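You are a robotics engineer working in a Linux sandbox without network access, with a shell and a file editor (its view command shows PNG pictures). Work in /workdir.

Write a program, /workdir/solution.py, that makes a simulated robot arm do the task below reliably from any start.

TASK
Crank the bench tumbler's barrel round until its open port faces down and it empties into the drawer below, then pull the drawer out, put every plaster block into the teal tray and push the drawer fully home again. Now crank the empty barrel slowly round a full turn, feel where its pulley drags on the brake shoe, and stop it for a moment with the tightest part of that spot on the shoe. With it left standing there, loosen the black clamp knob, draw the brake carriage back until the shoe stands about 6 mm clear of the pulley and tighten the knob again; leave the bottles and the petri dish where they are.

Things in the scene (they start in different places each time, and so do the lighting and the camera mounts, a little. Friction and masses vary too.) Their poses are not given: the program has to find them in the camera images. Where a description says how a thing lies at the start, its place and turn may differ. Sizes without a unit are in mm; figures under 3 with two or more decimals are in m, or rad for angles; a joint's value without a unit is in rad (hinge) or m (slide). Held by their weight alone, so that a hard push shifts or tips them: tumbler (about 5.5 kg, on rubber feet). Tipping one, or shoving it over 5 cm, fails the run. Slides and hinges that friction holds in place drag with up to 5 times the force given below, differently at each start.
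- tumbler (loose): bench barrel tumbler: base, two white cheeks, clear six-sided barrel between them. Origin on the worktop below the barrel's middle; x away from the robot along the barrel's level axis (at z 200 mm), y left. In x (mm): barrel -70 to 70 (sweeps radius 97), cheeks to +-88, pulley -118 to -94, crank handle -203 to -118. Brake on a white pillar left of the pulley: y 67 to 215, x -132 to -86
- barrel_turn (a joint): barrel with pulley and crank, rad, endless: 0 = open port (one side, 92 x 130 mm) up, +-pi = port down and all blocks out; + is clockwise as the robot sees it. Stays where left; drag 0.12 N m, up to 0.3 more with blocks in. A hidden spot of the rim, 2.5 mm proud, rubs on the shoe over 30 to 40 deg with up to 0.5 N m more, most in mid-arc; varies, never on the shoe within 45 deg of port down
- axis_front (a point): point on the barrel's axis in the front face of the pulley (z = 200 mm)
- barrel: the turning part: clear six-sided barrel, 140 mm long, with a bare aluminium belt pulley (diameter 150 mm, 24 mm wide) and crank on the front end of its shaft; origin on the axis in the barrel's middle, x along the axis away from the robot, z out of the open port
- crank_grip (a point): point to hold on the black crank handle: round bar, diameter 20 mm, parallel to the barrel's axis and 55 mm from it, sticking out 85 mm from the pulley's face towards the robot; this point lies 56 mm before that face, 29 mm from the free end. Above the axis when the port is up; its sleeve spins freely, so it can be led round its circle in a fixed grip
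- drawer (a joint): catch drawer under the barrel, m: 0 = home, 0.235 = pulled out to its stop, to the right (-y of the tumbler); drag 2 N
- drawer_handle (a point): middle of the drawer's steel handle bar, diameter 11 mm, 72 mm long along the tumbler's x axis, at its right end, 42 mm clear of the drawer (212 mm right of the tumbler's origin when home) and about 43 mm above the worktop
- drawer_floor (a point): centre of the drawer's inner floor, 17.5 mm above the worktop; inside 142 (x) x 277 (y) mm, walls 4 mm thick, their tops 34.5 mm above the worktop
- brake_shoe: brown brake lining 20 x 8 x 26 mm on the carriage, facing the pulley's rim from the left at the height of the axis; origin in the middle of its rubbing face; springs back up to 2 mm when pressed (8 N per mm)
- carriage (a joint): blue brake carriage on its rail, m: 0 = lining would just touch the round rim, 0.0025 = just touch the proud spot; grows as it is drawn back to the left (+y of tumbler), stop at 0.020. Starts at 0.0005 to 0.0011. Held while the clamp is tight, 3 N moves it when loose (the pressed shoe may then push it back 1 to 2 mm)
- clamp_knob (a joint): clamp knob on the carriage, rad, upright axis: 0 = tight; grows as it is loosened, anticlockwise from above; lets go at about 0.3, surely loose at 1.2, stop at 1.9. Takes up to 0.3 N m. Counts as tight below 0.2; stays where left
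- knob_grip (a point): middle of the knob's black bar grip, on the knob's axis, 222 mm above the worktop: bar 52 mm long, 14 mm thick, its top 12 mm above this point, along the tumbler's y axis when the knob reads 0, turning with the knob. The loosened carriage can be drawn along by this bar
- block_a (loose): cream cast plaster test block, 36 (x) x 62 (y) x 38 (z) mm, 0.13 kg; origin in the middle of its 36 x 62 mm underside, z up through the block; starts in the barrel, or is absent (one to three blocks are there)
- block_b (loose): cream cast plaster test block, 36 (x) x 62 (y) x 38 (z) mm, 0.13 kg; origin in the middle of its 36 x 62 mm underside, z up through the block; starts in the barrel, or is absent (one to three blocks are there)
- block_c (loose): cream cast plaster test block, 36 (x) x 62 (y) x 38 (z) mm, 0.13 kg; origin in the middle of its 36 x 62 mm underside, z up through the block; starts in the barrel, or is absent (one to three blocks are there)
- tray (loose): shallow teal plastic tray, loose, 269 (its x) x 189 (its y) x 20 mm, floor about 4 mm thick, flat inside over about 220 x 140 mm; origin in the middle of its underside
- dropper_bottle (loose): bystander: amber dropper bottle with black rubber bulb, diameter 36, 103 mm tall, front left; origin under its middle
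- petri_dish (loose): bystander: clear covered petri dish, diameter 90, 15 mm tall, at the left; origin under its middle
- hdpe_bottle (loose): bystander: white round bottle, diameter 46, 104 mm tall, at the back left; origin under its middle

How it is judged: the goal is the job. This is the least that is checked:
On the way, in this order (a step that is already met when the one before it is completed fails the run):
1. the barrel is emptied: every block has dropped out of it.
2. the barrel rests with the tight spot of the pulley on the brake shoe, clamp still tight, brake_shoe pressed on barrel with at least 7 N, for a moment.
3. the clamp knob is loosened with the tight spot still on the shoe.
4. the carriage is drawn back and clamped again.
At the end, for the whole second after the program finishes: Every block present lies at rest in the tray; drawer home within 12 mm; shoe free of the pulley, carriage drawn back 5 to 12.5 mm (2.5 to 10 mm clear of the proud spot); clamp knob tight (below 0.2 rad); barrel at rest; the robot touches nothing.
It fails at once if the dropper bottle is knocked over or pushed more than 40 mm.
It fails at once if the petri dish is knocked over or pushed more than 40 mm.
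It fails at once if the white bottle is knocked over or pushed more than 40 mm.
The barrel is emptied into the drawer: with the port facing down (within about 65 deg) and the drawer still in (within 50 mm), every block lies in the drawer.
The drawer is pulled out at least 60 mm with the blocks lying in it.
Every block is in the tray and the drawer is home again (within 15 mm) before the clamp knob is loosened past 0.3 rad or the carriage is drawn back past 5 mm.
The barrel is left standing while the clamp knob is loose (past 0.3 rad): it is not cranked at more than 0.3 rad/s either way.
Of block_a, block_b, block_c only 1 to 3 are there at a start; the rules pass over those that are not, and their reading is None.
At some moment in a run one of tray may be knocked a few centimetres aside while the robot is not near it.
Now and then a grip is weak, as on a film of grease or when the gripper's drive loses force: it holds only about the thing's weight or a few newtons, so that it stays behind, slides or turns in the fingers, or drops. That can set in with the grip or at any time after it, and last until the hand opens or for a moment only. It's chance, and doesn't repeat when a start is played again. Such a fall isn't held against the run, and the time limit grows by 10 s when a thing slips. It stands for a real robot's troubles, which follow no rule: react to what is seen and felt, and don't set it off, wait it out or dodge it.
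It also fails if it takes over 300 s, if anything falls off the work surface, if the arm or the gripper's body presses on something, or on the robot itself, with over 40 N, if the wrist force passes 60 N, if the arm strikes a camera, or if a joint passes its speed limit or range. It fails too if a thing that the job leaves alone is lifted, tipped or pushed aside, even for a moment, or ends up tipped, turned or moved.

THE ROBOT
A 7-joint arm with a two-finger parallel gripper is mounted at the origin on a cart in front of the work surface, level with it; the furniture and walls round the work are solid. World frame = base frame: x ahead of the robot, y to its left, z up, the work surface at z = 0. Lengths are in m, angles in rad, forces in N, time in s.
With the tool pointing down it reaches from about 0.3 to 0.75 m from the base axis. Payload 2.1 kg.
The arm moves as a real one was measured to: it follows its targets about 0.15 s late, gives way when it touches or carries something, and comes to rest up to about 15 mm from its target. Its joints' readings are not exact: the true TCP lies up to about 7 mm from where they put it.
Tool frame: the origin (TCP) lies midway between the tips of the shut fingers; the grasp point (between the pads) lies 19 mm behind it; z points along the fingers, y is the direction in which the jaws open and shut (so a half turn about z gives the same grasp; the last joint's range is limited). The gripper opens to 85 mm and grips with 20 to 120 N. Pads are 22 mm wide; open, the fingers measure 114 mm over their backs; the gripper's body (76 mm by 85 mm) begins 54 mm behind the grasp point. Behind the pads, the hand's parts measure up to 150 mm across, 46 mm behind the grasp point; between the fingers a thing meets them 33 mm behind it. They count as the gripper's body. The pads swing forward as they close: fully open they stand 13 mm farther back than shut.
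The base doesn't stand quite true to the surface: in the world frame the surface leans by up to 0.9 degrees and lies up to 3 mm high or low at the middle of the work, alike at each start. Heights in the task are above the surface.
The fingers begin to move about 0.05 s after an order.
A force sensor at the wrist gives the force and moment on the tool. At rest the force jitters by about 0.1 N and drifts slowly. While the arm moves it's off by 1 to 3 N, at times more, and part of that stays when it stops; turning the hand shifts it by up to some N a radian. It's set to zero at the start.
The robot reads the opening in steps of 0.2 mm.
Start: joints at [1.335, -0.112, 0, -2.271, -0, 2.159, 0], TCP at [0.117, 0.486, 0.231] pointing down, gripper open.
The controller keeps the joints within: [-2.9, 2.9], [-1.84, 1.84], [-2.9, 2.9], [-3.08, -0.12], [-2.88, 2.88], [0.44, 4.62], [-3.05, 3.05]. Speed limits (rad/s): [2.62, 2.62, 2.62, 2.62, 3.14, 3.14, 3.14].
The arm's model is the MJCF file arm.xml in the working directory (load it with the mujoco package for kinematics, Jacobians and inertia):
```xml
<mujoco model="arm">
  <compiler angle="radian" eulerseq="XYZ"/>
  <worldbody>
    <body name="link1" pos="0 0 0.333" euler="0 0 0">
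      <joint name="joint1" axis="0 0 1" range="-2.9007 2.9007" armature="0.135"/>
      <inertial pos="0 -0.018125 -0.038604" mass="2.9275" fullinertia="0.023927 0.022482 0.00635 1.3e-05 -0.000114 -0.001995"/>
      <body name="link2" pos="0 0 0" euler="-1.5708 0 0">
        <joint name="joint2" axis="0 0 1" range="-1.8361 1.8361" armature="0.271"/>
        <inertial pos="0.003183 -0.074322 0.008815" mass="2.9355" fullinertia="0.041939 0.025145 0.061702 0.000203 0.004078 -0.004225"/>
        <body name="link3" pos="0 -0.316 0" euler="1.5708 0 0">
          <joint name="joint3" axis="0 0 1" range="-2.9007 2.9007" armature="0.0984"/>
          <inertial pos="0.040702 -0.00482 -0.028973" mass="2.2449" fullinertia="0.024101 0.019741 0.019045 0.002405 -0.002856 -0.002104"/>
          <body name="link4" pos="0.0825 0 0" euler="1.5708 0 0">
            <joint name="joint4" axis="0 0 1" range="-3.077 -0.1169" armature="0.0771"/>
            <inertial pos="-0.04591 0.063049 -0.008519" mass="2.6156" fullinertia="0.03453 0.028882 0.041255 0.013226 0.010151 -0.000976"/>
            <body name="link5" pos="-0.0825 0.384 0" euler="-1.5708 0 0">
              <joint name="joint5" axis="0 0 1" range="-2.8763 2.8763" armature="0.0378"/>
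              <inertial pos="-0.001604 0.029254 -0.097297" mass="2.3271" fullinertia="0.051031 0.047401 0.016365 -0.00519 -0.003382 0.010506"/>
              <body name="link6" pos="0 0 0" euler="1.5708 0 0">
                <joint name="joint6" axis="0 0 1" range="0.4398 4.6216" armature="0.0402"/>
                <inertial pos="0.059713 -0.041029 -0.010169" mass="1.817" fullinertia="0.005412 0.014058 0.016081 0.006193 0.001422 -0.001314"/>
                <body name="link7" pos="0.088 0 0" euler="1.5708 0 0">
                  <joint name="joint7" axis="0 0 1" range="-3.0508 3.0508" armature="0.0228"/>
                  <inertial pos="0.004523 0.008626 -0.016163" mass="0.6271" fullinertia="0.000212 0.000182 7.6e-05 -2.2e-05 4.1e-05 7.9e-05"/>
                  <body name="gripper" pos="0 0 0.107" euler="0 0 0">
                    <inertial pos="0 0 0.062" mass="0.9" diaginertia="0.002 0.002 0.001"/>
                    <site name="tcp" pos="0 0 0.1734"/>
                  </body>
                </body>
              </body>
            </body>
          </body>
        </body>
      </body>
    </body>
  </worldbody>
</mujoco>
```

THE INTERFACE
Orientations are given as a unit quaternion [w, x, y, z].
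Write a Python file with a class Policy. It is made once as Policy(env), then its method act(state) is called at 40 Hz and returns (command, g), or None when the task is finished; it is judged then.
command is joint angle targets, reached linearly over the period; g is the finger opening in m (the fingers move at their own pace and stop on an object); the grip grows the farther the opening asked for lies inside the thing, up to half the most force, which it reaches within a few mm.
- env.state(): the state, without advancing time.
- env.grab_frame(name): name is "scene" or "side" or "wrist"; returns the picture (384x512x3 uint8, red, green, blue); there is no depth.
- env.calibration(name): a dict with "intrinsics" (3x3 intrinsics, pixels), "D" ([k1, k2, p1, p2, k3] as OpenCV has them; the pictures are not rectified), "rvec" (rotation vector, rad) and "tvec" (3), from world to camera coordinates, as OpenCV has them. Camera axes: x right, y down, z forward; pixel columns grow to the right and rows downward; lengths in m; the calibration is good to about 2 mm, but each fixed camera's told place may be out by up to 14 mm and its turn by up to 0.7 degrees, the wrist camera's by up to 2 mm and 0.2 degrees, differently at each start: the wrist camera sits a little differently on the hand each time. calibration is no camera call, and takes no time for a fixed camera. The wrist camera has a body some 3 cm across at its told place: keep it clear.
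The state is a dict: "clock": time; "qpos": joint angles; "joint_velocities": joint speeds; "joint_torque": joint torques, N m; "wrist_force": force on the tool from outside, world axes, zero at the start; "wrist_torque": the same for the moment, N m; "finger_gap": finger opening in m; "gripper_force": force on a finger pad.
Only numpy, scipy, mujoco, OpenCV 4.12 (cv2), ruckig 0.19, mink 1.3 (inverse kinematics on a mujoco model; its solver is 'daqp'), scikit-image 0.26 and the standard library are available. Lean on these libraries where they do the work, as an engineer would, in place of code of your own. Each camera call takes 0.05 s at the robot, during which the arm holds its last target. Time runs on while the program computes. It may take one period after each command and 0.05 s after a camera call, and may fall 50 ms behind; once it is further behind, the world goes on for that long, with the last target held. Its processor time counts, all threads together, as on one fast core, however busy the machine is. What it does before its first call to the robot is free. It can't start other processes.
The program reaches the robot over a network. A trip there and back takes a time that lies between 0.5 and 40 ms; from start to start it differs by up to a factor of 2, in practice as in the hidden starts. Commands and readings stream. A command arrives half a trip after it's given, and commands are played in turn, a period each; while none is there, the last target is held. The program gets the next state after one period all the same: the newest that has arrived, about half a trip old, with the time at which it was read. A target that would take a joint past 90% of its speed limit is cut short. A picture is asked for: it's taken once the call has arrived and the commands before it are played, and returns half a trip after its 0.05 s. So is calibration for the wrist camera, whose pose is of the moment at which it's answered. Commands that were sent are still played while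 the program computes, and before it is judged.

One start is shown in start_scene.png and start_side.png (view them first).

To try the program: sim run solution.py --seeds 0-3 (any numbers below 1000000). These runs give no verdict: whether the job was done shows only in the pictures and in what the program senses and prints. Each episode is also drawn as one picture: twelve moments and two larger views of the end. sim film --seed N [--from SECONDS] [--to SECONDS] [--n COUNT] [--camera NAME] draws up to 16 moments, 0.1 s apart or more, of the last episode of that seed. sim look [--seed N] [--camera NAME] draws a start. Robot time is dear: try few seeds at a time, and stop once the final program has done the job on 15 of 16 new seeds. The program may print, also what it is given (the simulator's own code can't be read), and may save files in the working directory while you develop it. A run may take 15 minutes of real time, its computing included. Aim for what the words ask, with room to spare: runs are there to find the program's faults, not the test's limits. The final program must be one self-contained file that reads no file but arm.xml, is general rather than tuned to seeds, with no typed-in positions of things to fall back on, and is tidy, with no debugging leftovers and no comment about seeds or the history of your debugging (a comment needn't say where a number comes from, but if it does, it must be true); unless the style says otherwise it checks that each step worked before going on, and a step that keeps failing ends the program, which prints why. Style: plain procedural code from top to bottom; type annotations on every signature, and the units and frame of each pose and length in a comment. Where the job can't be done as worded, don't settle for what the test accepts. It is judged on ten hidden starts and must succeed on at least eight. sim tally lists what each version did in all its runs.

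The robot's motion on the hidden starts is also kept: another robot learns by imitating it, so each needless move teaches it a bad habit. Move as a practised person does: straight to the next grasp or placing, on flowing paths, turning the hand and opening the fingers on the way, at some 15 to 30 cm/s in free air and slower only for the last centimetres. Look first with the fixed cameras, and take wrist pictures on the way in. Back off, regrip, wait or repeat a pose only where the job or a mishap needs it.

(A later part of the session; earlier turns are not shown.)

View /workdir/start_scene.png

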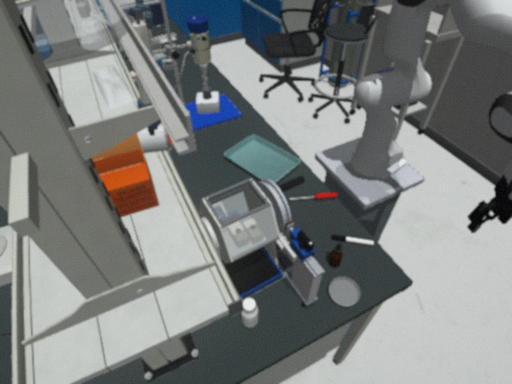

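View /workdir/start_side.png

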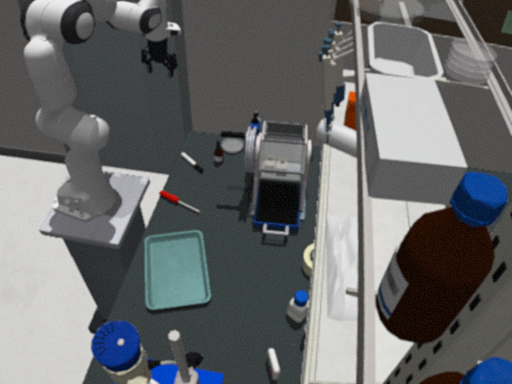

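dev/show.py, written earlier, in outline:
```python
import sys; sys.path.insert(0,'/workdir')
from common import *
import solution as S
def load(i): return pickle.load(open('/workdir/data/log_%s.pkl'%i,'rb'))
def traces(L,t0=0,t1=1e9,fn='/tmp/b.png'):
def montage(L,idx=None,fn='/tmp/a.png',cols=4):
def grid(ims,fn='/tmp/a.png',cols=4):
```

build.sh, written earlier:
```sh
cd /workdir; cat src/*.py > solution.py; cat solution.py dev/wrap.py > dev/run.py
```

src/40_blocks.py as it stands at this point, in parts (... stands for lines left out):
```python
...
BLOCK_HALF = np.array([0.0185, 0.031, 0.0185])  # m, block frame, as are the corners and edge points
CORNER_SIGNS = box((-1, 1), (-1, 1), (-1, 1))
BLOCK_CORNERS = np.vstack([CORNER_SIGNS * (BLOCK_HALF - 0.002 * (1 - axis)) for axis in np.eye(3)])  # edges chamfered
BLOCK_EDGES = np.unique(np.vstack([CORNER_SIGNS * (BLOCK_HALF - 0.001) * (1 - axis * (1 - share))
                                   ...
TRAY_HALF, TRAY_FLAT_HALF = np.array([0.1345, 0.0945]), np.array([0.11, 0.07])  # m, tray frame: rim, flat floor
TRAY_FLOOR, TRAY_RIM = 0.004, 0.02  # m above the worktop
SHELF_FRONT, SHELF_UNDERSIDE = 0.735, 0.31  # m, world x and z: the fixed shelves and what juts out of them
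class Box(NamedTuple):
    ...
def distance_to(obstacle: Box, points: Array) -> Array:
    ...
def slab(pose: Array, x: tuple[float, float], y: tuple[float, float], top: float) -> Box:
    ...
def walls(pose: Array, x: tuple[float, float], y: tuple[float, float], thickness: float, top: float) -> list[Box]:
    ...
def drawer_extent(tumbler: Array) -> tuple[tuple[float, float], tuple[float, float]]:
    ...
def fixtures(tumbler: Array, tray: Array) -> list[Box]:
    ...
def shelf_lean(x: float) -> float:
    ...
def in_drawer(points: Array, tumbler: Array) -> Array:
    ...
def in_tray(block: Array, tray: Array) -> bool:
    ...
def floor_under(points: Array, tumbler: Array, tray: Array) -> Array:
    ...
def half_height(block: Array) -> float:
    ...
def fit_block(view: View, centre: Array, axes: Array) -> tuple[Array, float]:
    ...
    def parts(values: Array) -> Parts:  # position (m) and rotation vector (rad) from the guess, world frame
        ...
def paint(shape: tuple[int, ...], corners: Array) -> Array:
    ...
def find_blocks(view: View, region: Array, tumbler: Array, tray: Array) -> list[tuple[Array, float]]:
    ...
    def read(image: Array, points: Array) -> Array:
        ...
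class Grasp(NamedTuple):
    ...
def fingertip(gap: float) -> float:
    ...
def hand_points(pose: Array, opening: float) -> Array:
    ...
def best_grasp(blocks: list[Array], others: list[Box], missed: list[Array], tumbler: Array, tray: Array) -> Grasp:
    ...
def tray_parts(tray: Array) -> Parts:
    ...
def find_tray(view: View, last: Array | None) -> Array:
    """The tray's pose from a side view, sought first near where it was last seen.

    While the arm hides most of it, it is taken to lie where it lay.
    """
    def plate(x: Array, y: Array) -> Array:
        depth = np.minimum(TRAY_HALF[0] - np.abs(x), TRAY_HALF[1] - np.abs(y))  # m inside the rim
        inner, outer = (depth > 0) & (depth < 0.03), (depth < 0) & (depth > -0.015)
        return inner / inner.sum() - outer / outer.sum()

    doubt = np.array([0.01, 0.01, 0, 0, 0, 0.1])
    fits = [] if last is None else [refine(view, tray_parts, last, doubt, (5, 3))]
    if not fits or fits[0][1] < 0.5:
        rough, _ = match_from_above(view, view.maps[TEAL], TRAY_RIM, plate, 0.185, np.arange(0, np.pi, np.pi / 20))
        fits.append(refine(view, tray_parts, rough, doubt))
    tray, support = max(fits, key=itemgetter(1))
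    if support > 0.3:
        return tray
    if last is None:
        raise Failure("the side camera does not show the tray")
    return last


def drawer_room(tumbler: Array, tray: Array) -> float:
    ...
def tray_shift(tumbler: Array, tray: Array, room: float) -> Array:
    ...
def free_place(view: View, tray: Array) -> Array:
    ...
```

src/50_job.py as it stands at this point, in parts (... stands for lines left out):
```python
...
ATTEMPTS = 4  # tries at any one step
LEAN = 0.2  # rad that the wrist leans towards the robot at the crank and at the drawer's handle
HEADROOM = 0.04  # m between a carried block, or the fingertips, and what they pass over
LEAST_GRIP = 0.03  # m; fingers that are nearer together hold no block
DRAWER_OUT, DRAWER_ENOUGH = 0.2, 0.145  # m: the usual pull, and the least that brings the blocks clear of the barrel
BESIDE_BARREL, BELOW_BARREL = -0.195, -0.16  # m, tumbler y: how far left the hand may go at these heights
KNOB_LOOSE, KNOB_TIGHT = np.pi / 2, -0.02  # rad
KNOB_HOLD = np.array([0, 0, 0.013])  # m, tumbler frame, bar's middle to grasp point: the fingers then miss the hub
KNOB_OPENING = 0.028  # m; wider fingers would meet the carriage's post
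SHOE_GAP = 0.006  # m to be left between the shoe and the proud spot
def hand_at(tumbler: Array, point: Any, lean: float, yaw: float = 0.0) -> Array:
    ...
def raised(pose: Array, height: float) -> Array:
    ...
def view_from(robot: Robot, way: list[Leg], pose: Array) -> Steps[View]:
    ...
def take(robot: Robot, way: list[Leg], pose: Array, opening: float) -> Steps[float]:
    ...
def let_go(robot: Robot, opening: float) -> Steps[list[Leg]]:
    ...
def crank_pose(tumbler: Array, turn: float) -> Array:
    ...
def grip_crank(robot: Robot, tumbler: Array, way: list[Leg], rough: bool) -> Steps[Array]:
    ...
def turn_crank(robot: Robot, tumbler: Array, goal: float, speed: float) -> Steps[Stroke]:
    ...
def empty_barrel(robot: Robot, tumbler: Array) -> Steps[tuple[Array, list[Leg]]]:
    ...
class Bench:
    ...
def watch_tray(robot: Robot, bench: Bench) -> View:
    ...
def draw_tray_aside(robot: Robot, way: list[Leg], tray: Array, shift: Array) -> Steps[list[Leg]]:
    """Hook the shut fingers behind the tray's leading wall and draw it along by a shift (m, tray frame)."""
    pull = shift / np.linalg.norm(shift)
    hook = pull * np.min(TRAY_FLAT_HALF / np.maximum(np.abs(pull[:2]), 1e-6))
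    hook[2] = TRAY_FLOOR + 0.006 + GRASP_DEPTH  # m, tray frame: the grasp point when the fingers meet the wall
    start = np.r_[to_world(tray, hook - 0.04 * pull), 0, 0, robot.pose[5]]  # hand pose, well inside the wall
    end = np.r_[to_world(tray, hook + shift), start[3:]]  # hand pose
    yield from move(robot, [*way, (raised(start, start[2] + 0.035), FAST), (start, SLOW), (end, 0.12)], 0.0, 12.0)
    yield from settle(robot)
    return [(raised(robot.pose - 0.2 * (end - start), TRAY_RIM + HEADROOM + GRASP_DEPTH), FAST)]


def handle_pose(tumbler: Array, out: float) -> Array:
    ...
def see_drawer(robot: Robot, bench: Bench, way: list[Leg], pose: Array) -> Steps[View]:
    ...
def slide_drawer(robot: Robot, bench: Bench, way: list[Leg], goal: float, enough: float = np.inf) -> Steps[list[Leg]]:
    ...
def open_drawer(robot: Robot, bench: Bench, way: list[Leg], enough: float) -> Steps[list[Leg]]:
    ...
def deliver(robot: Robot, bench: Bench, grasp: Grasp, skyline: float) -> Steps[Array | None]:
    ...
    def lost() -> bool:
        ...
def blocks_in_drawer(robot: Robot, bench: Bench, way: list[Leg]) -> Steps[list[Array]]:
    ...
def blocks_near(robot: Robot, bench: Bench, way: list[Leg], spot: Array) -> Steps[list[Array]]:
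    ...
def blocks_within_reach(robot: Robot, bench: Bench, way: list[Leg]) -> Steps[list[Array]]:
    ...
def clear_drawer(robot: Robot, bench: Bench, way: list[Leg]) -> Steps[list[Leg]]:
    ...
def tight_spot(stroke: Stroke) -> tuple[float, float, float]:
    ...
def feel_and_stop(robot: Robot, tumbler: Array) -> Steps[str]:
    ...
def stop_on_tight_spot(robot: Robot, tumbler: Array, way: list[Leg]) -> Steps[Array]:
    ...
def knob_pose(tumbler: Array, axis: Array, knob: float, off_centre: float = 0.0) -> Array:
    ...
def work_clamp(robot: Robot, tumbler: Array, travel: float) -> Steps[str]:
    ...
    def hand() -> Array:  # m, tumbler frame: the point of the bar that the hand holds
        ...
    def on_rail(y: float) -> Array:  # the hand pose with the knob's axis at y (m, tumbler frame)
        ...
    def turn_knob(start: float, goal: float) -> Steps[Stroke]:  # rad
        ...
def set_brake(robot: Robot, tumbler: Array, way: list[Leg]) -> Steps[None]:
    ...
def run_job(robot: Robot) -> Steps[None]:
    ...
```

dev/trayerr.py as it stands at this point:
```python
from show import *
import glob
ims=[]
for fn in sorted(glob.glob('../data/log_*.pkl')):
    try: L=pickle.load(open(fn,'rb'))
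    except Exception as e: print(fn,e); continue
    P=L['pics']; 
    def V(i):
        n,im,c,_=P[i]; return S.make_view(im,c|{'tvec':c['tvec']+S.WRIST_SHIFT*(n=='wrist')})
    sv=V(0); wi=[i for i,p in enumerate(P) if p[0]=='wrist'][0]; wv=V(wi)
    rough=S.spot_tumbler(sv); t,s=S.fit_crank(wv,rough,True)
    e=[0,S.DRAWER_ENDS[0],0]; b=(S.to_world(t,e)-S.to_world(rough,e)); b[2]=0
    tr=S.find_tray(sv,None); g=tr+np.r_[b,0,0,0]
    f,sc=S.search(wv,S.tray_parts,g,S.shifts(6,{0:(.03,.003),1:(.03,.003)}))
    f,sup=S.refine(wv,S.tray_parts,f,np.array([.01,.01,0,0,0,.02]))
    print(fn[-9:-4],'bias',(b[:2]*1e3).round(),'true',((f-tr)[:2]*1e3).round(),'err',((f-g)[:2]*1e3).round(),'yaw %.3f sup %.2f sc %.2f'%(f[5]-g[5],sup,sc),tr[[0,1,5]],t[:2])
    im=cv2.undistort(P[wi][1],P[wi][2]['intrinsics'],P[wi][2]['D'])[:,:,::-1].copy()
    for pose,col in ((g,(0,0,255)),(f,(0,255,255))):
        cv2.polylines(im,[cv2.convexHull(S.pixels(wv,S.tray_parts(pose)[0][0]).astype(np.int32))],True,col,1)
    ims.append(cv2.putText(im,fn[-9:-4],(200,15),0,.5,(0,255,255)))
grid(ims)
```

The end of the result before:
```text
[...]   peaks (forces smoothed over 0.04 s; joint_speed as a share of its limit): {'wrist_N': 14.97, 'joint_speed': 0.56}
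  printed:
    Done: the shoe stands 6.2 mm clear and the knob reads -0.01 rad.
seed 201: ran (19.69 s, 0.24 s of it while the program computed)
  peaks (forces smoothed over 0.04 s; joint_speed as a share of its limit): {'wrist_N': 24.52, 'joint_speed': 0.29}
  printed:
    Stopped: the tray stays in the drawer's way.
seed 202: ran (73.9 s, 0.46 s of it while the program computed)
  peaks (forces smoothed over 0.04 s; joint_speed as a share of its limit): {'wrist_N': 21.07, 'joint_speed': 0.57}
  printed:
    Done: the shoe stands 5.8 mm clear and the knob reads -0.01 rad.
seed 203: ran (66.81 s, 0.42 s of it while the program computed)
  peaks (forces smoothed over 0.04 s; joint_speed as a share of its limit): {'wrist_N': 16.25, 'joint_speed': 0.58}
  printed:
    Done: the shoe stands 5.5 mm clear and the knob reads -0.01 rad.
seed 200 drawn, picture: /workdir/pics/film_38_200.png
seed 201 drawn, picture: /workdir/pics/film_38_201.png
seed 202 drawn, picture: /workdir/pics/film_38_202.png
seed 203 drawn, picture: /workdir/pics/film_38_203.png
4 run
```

```bash
cd /workdir && sim film --seed 201 --from 8.5 --to 16 --n 16 --camera side; sim run dev/run.py --seeds 201 | tee /tmp/o.txt; cd dev; python show.py $(grep -o 'log [0-9]*' /tmp/o.txt | cut -c5-) 8 18
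```

View /tmp/b.png

View /tmp/a.png

```text
picture: /workdir/pics/part_2_201.png
seed 201: ran (59.89 s, 0.34 s of it while the program computed)
  peaks (forces smoothed over 0.04 s; joint_speed as a share of its limit): {'wrist_N': 24.53, 'joint_speed': 0.55}
  printed:
    log 79537
    [58.2] Done: the shoe stands 5.7 mm clear and the knob reads -0.01 rad.
seed 201 drawn, picture: /workdir/pics/film_39_201.png
1 run
  0.0 spot_tumbler pic 0 [ 0.62    0.12    0.      0.      0.     -0.04    0.      0.      0.0008  0.    ] 0.06s
  2.5 fit_crank pic 1 [ 0.6134  0.0838  0.0028 -0.0027 -0.0017 -0.0726 -0.0383  0.      0.0008  0.    ] 0.7479674796747967 0.20s
  4.2 lead -0.038->3.142 end 3.1859 '' dur 3.0 drag med 12.3 max 26.0
  7.6 find_tray pic 2 [ 0.4023 -0.2812  0.      0.      0.      0.1447] 0.05s
  7.6 tray_shift pic 2 [-0.045  -0.0015 -0.    ] 0.00s
 11.4 find_tray pic 3 [ 0.3582 -0.2915  0.      0.      0.      0.1298] 0.06s
 13.6 fit_drawer pic 4 [ 0.6153  0.0836  0.0001 -0.0024 -0.0015 -0.0697  3.1859 -0.0087  0.0008  0.    ] 0.5057471264367817 0.01s
 15.2 lead 0.000->0.200 end 0.2021 '' dur 1.8 drag med 5.9 max 8.7
 18.9 fit_drawer pic 5 [ 0.6164  0.0923 -0.0007 -0.0024 -0.0021 -0.0723  3.1859  0.2056  0.0008  0.    ] 0.6606060606060606 0.01s
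 18.9 blocks pic 5 [([0.553, -0.192, 0.036, 0.0, -0.0, 3.019], 0.36)] 0.04s
 18.9 grasp [ 0.5527 -0.1924  0.0385 -0.     -0.     -0.1227] 0.062 0.084 0.01s
 20.7 find_tray pic 6 [ 0.3588 -0.287   0.      0.      0.      0.1243] 0.00s
 20.7 free_place pic 6 [0.068 0.    0.004] 0.00s
 23.3 find_tray pic 7 [ 0.3591 -0.287   0.      0.      0.      0.1218] 0.00s
 24.9 fit_drawer pic 8 [ 0.619   0.0922 -0.0022 -0.0013 -0.0018 -0.0704  3.1859  0.2043  0.0008  0.    ] 0.5402298850574713 0.01s
 26.4 lead 0.204->-0.007 end -0.0034 '' dur 1.7 drag med 6.1 max 28.8
 30.9 fit_crank pic 9 [ 0.6134  0.0883  0.002  -0.0037 -0.0013 -0.0611  3.0744  0.      0.0008  0.    ] 0.5885714285714285 0.16s
 32.6 lead 3.074->9.358 end 9.3669 '' dur 11.0 drag med 11.2 max 22.1
 43.6 tight_spot pic 9 7.141123881993847 11.353269277476217 10.563667024611307 0.00s
 43.6 lead 9.367->7.141 end 7.1770 '' dur 3.8 drag med 11.1 max 21.3
 50.3 fit_clamp pic 10 [ 0.6132  0.0875  0.002  -0.0045 -0.0013 -0.0615  7.177   0.      0.0008 -0.0124] 0.5095541401273885 0.04s
 51.7 lead -0.012->1.571 end 1.5725 '' dur 1.8 drag med 1.1 max 1.3
 53.5 lead 0.151->0.159 end 0.1586 '' dur 1.6 drag med 8.1 max 11.9
 55.1 lead 1.572->-0.020 end -0.0159 '' dur 1.9 drag med 1.2 max 2.3
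 58.2 fit_clamp pic 11 [ 0.6132  0.0875  0.002  -0.0047 -0.001  -0.0615  7.177   0.      0.0082 -0.0132] 0.5031446540880503 0.08s
```

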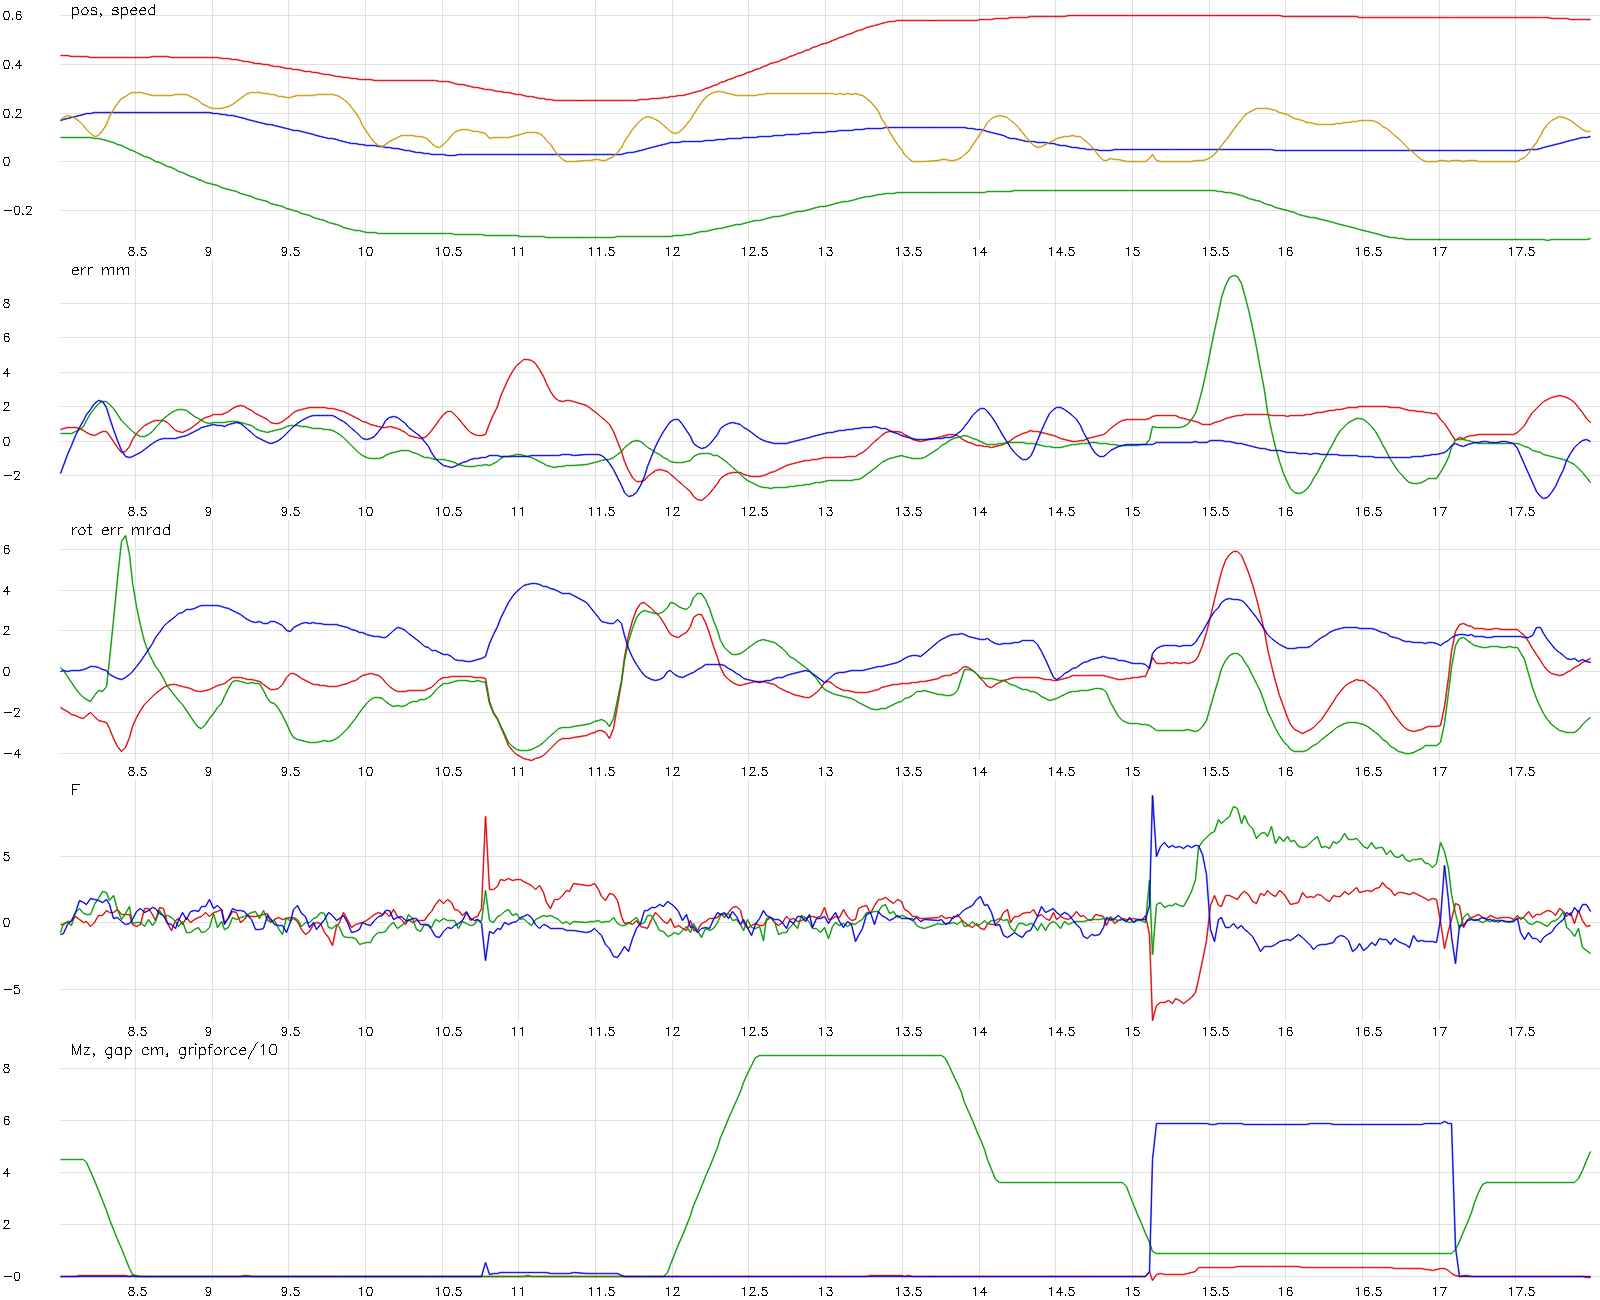

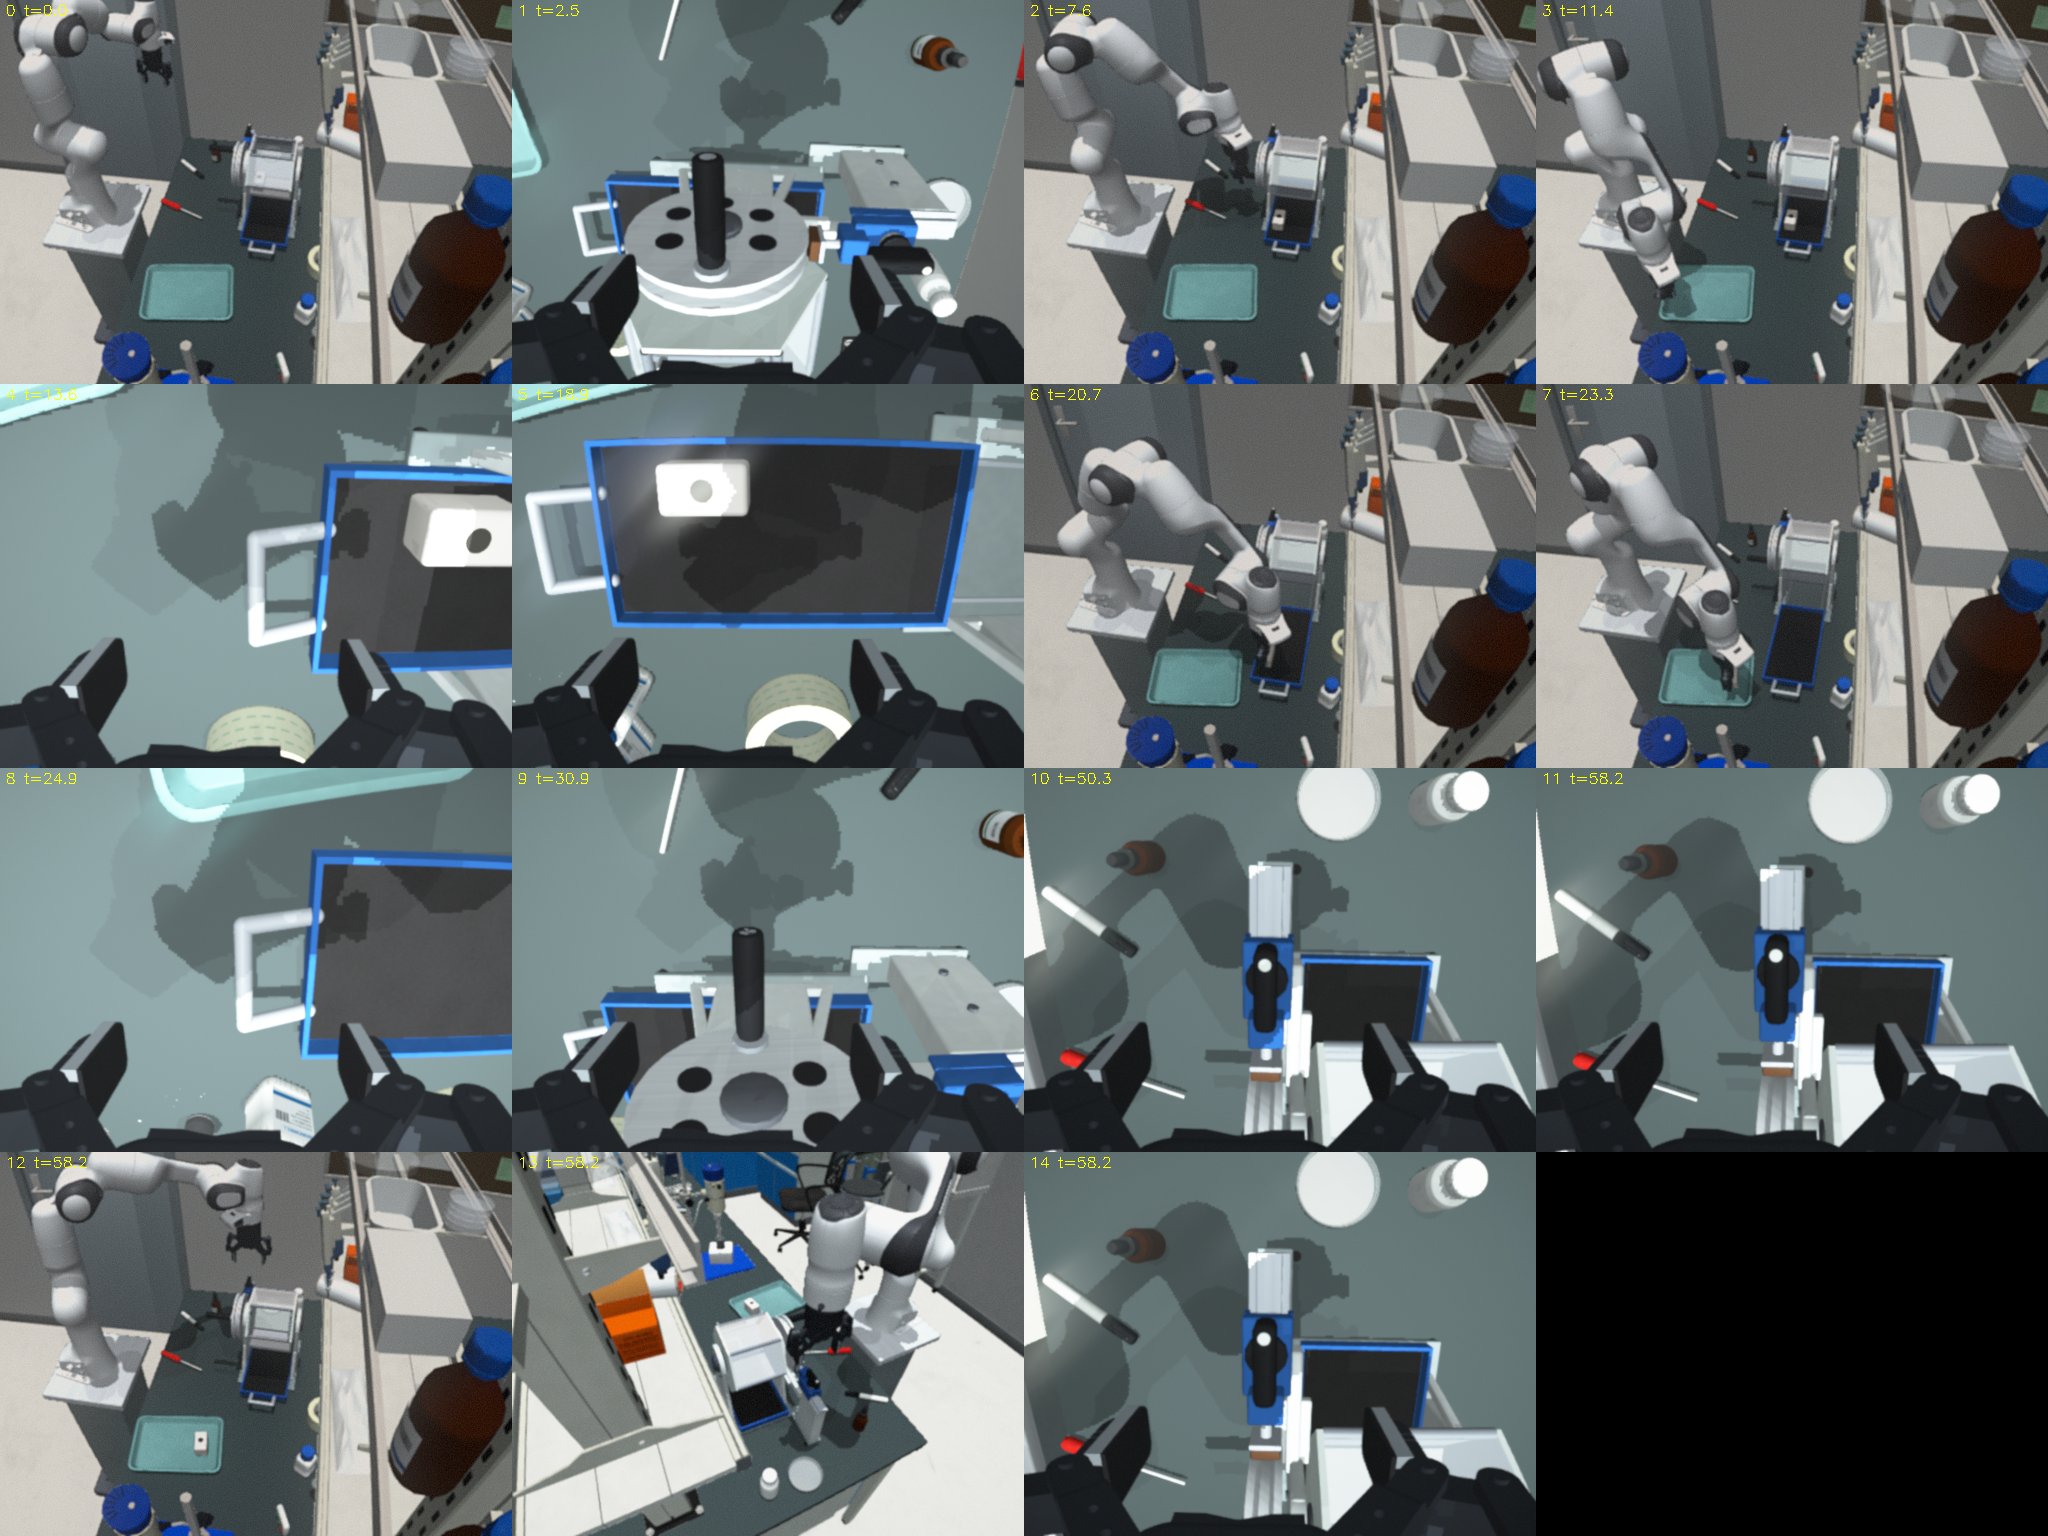

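View /workdir/pics/part_2_201.png

View /workdir/pics/film_38_201.png

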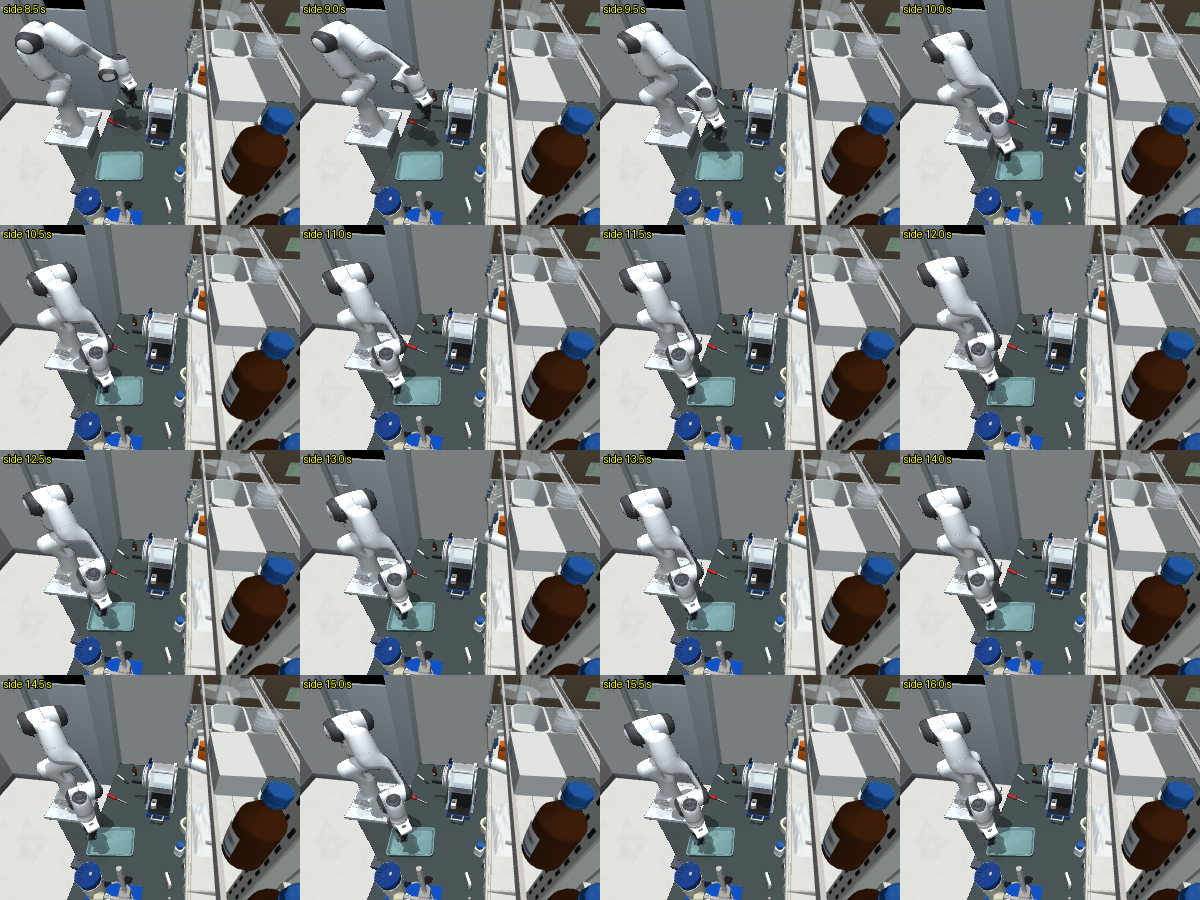

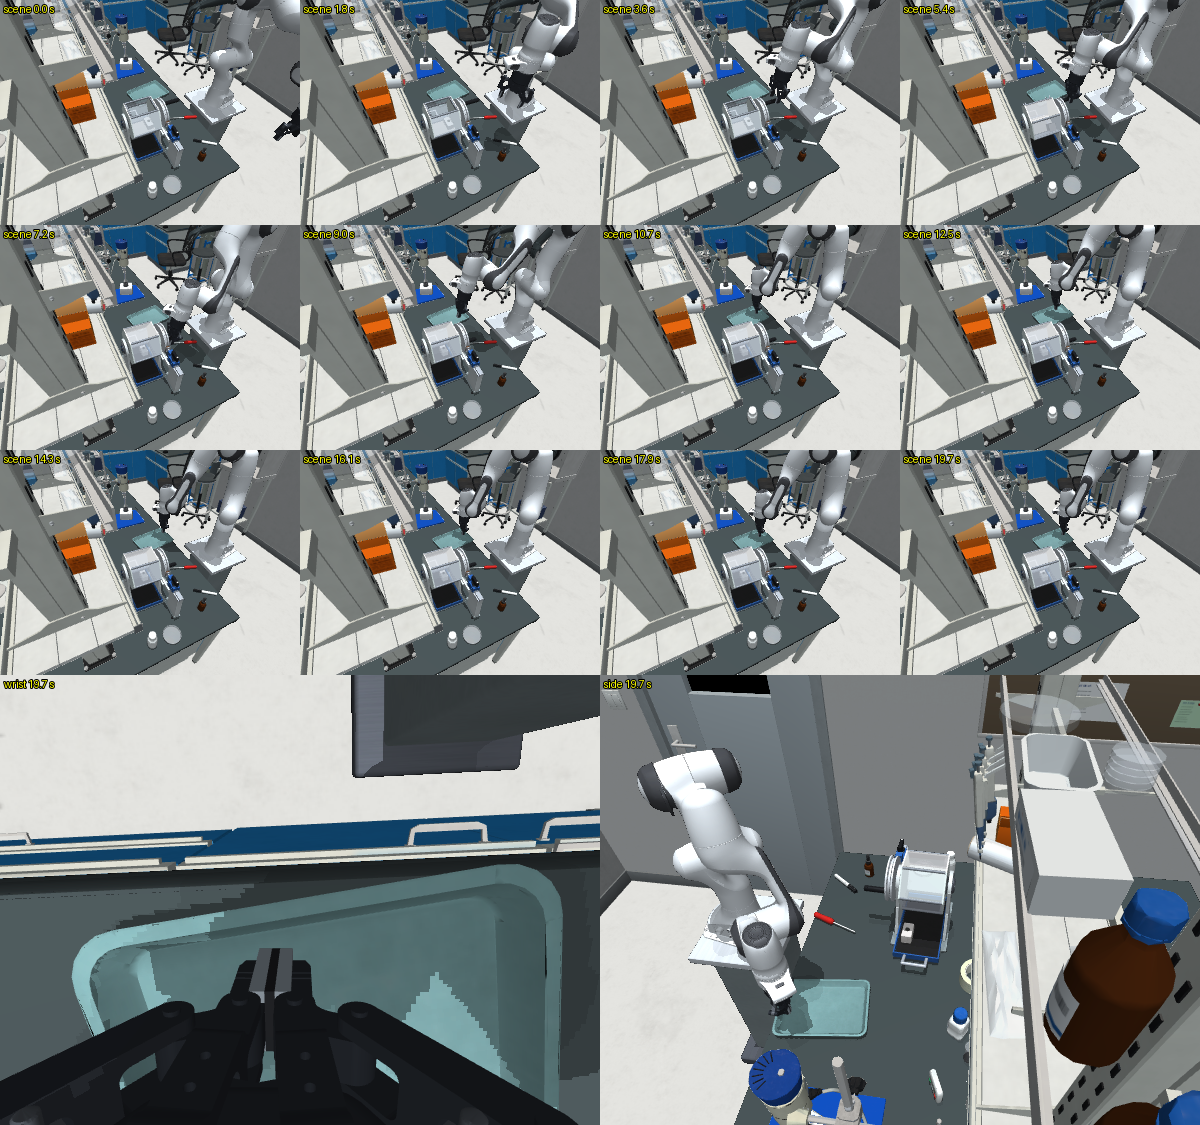

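```bash
cd /workdir && python - <<'E'
def sub(fn, pairs):
    s=open(fn).read()
    for a,b in pairs:
        assert s.count(a)==1,(fn,a)
        s=s.replace(a,b)
    open(fn,'w').write(s)
sub('src/40_blocks.py',[("    if not fits or fits[0][1] < 0.5:\n","    if not fits or fits[0][1] < 0.8:  # a tray that has slid lengthways still matches along its two long sides\n")])
sub('src/50_job.py',[("(end, 0.12)], 0.0, 12.0)","(end, 0.12)], 0.0)")])
E
sh dev/build.sh; cd dev; cat > traytest.py <<'E'
from show import *
import glob,time
bad=0;n=0;sups=[]
for fn in sorted(glob.glob('../data/log_*.pkl')):
    L=pickle.load(open(fn,'rb')); P=L['pics']; row=[]
    for i,(nm,im,c,t) in enumerate(P):
        if nm!='side': continue
        v=S.make_view(im,c); tr=S.find_tray(v,None); _,s=S.refine(v,S.tray_parts,tr,np.array([.01,.01,0,0,0,.1]),(3,)); row.append('%.2f'%s); sups.append(s)
        for d in ([.015,0,0],[-.025,0,0],[.045,0,0],[0,.02,0],[0,-.04,0]):
            f=S.find_tray(v,np.r_[S.to_world(tr,d),tr[3:]]); n+=1
            if np.linalg.norm(f[:2]-tr[:2])>.004: bad+=1; print('  bad',fn,i,d,(f-tr)[[0,1,5]],s)
    print(fn[-9:-4],*row)
print(bad,n,np.mean(np.array(sups)>.8))
E
python traytest.py; cat blk.py; python blk.py 79537 67887 98942 08005
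```

View /tmp/c.png

```text
08005 0.87 0.94 0.94 0.82 0.91 0.75 0.94 0.99 0.69 0.91
08338 0.95 0.95 0.95 0.79 0.89 0.65 0.88
  bad ../data/log_18807.pkl 2 [0.015, 0, 0] [-0.0054  0.0012 -0.0131] 0.6142857142857143
  bad ../data/log_18807.pkl 9 [0.015, 0, 0] [-0.006   0.0013 -0.0187] 0.6666666666666666
  bad ../data/log_18807.pkl 13 [0.015, 0, 0] [-0.0054  0.0021 -0.0117] 0.6086956521739131
18807 0.61 0.61 0.63 0.66 0.62 0.67 0.58 0.61 0.54
19223 0.97 1.00 0.97 0.96 0.96 0.97 0.96 1.00 0.91 0.96 0.99
24650 0.71 0.66 0.66 0.63 0.68
25192 0.94 0.96 0.94 0.76 0.90
  bad ../data/log_28316.pkl 15 [0.015, 0, 0] [-0.0033  0.0065 -0.0028] 0.726027397260274
28316 0.85 0.81 0.66 0.88 0.75 0.77 0.85 0.73
45353 0.79 0.84 0.89 0.85
46167 0.99 0.94 0.76 0.92 0.96
54653 0.92 0.95 0.97 0.95 0.93
57144 0.94 0.94 0.80 0.94 0.90 0.90 0.87 0.74 0.89 0.97 0.86 0.83 0.94
  bad ../data/log_67887.pkl 6 [0.015, 0, 0] [-0.006   0.0082 -0.0039] 0.6197183098591549
  bad ../data/log_67887.pkl 8 [0.015, 0, 0] [-0.0073  0.0087 -0.0076] 0.5915492957746479
  bad ../data/log_67887.pkl 14 [0.015, 0, 0] [-0.0079  0.0085  0.0074] 0.5571428571428572
67887 0.52 0.55 0.61 0.62 0.62 0.59 0.59 0.56
71101 0.93 0.97 0.97 1.00
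78363 0.88 0.92 0.76 0.86 0.74 0.80 0.78 0.78
79537 0.71 0.65 0.62 0.76 0.74 0.61
98942 0.94 0.93 0.88 0.97 0.82 0.96 0.93 0.82 0.93 0.84 0.96
7 595 0.6134453781512605
from show import *
from t_coarse import draw
ims=[]
for i in sys.argv[1:]:
  L=load(i.split(':')[0]); n=int(i.split(':')[1]) if ':' in i else 1
  for c in [c for c in L['calls'] if c[0]=='find_blocks'][:n]:
    k=c[1] if L['pics'][c[1]][0]=='wrist' else c[1]-1
    _,im,cal,_=L['pics'][k]; cal=cal|{'tvec':cal['tvec']+S.WRIST_SHIFT}; ims.append(cv2.resize(draw(S.make_view(im,cal),im,cal,lambda x:S.drawer_parts(c[2][2])+[(S.to_world(b,S.BLOCK_CORNERS),S.CREAM) for b,_ in c[3]],c[2][2]),None,fx=.65,fy=.65,interpolation=cv2.INTER_AREA))
grid(ims,'/tmp/c.png',3)
```

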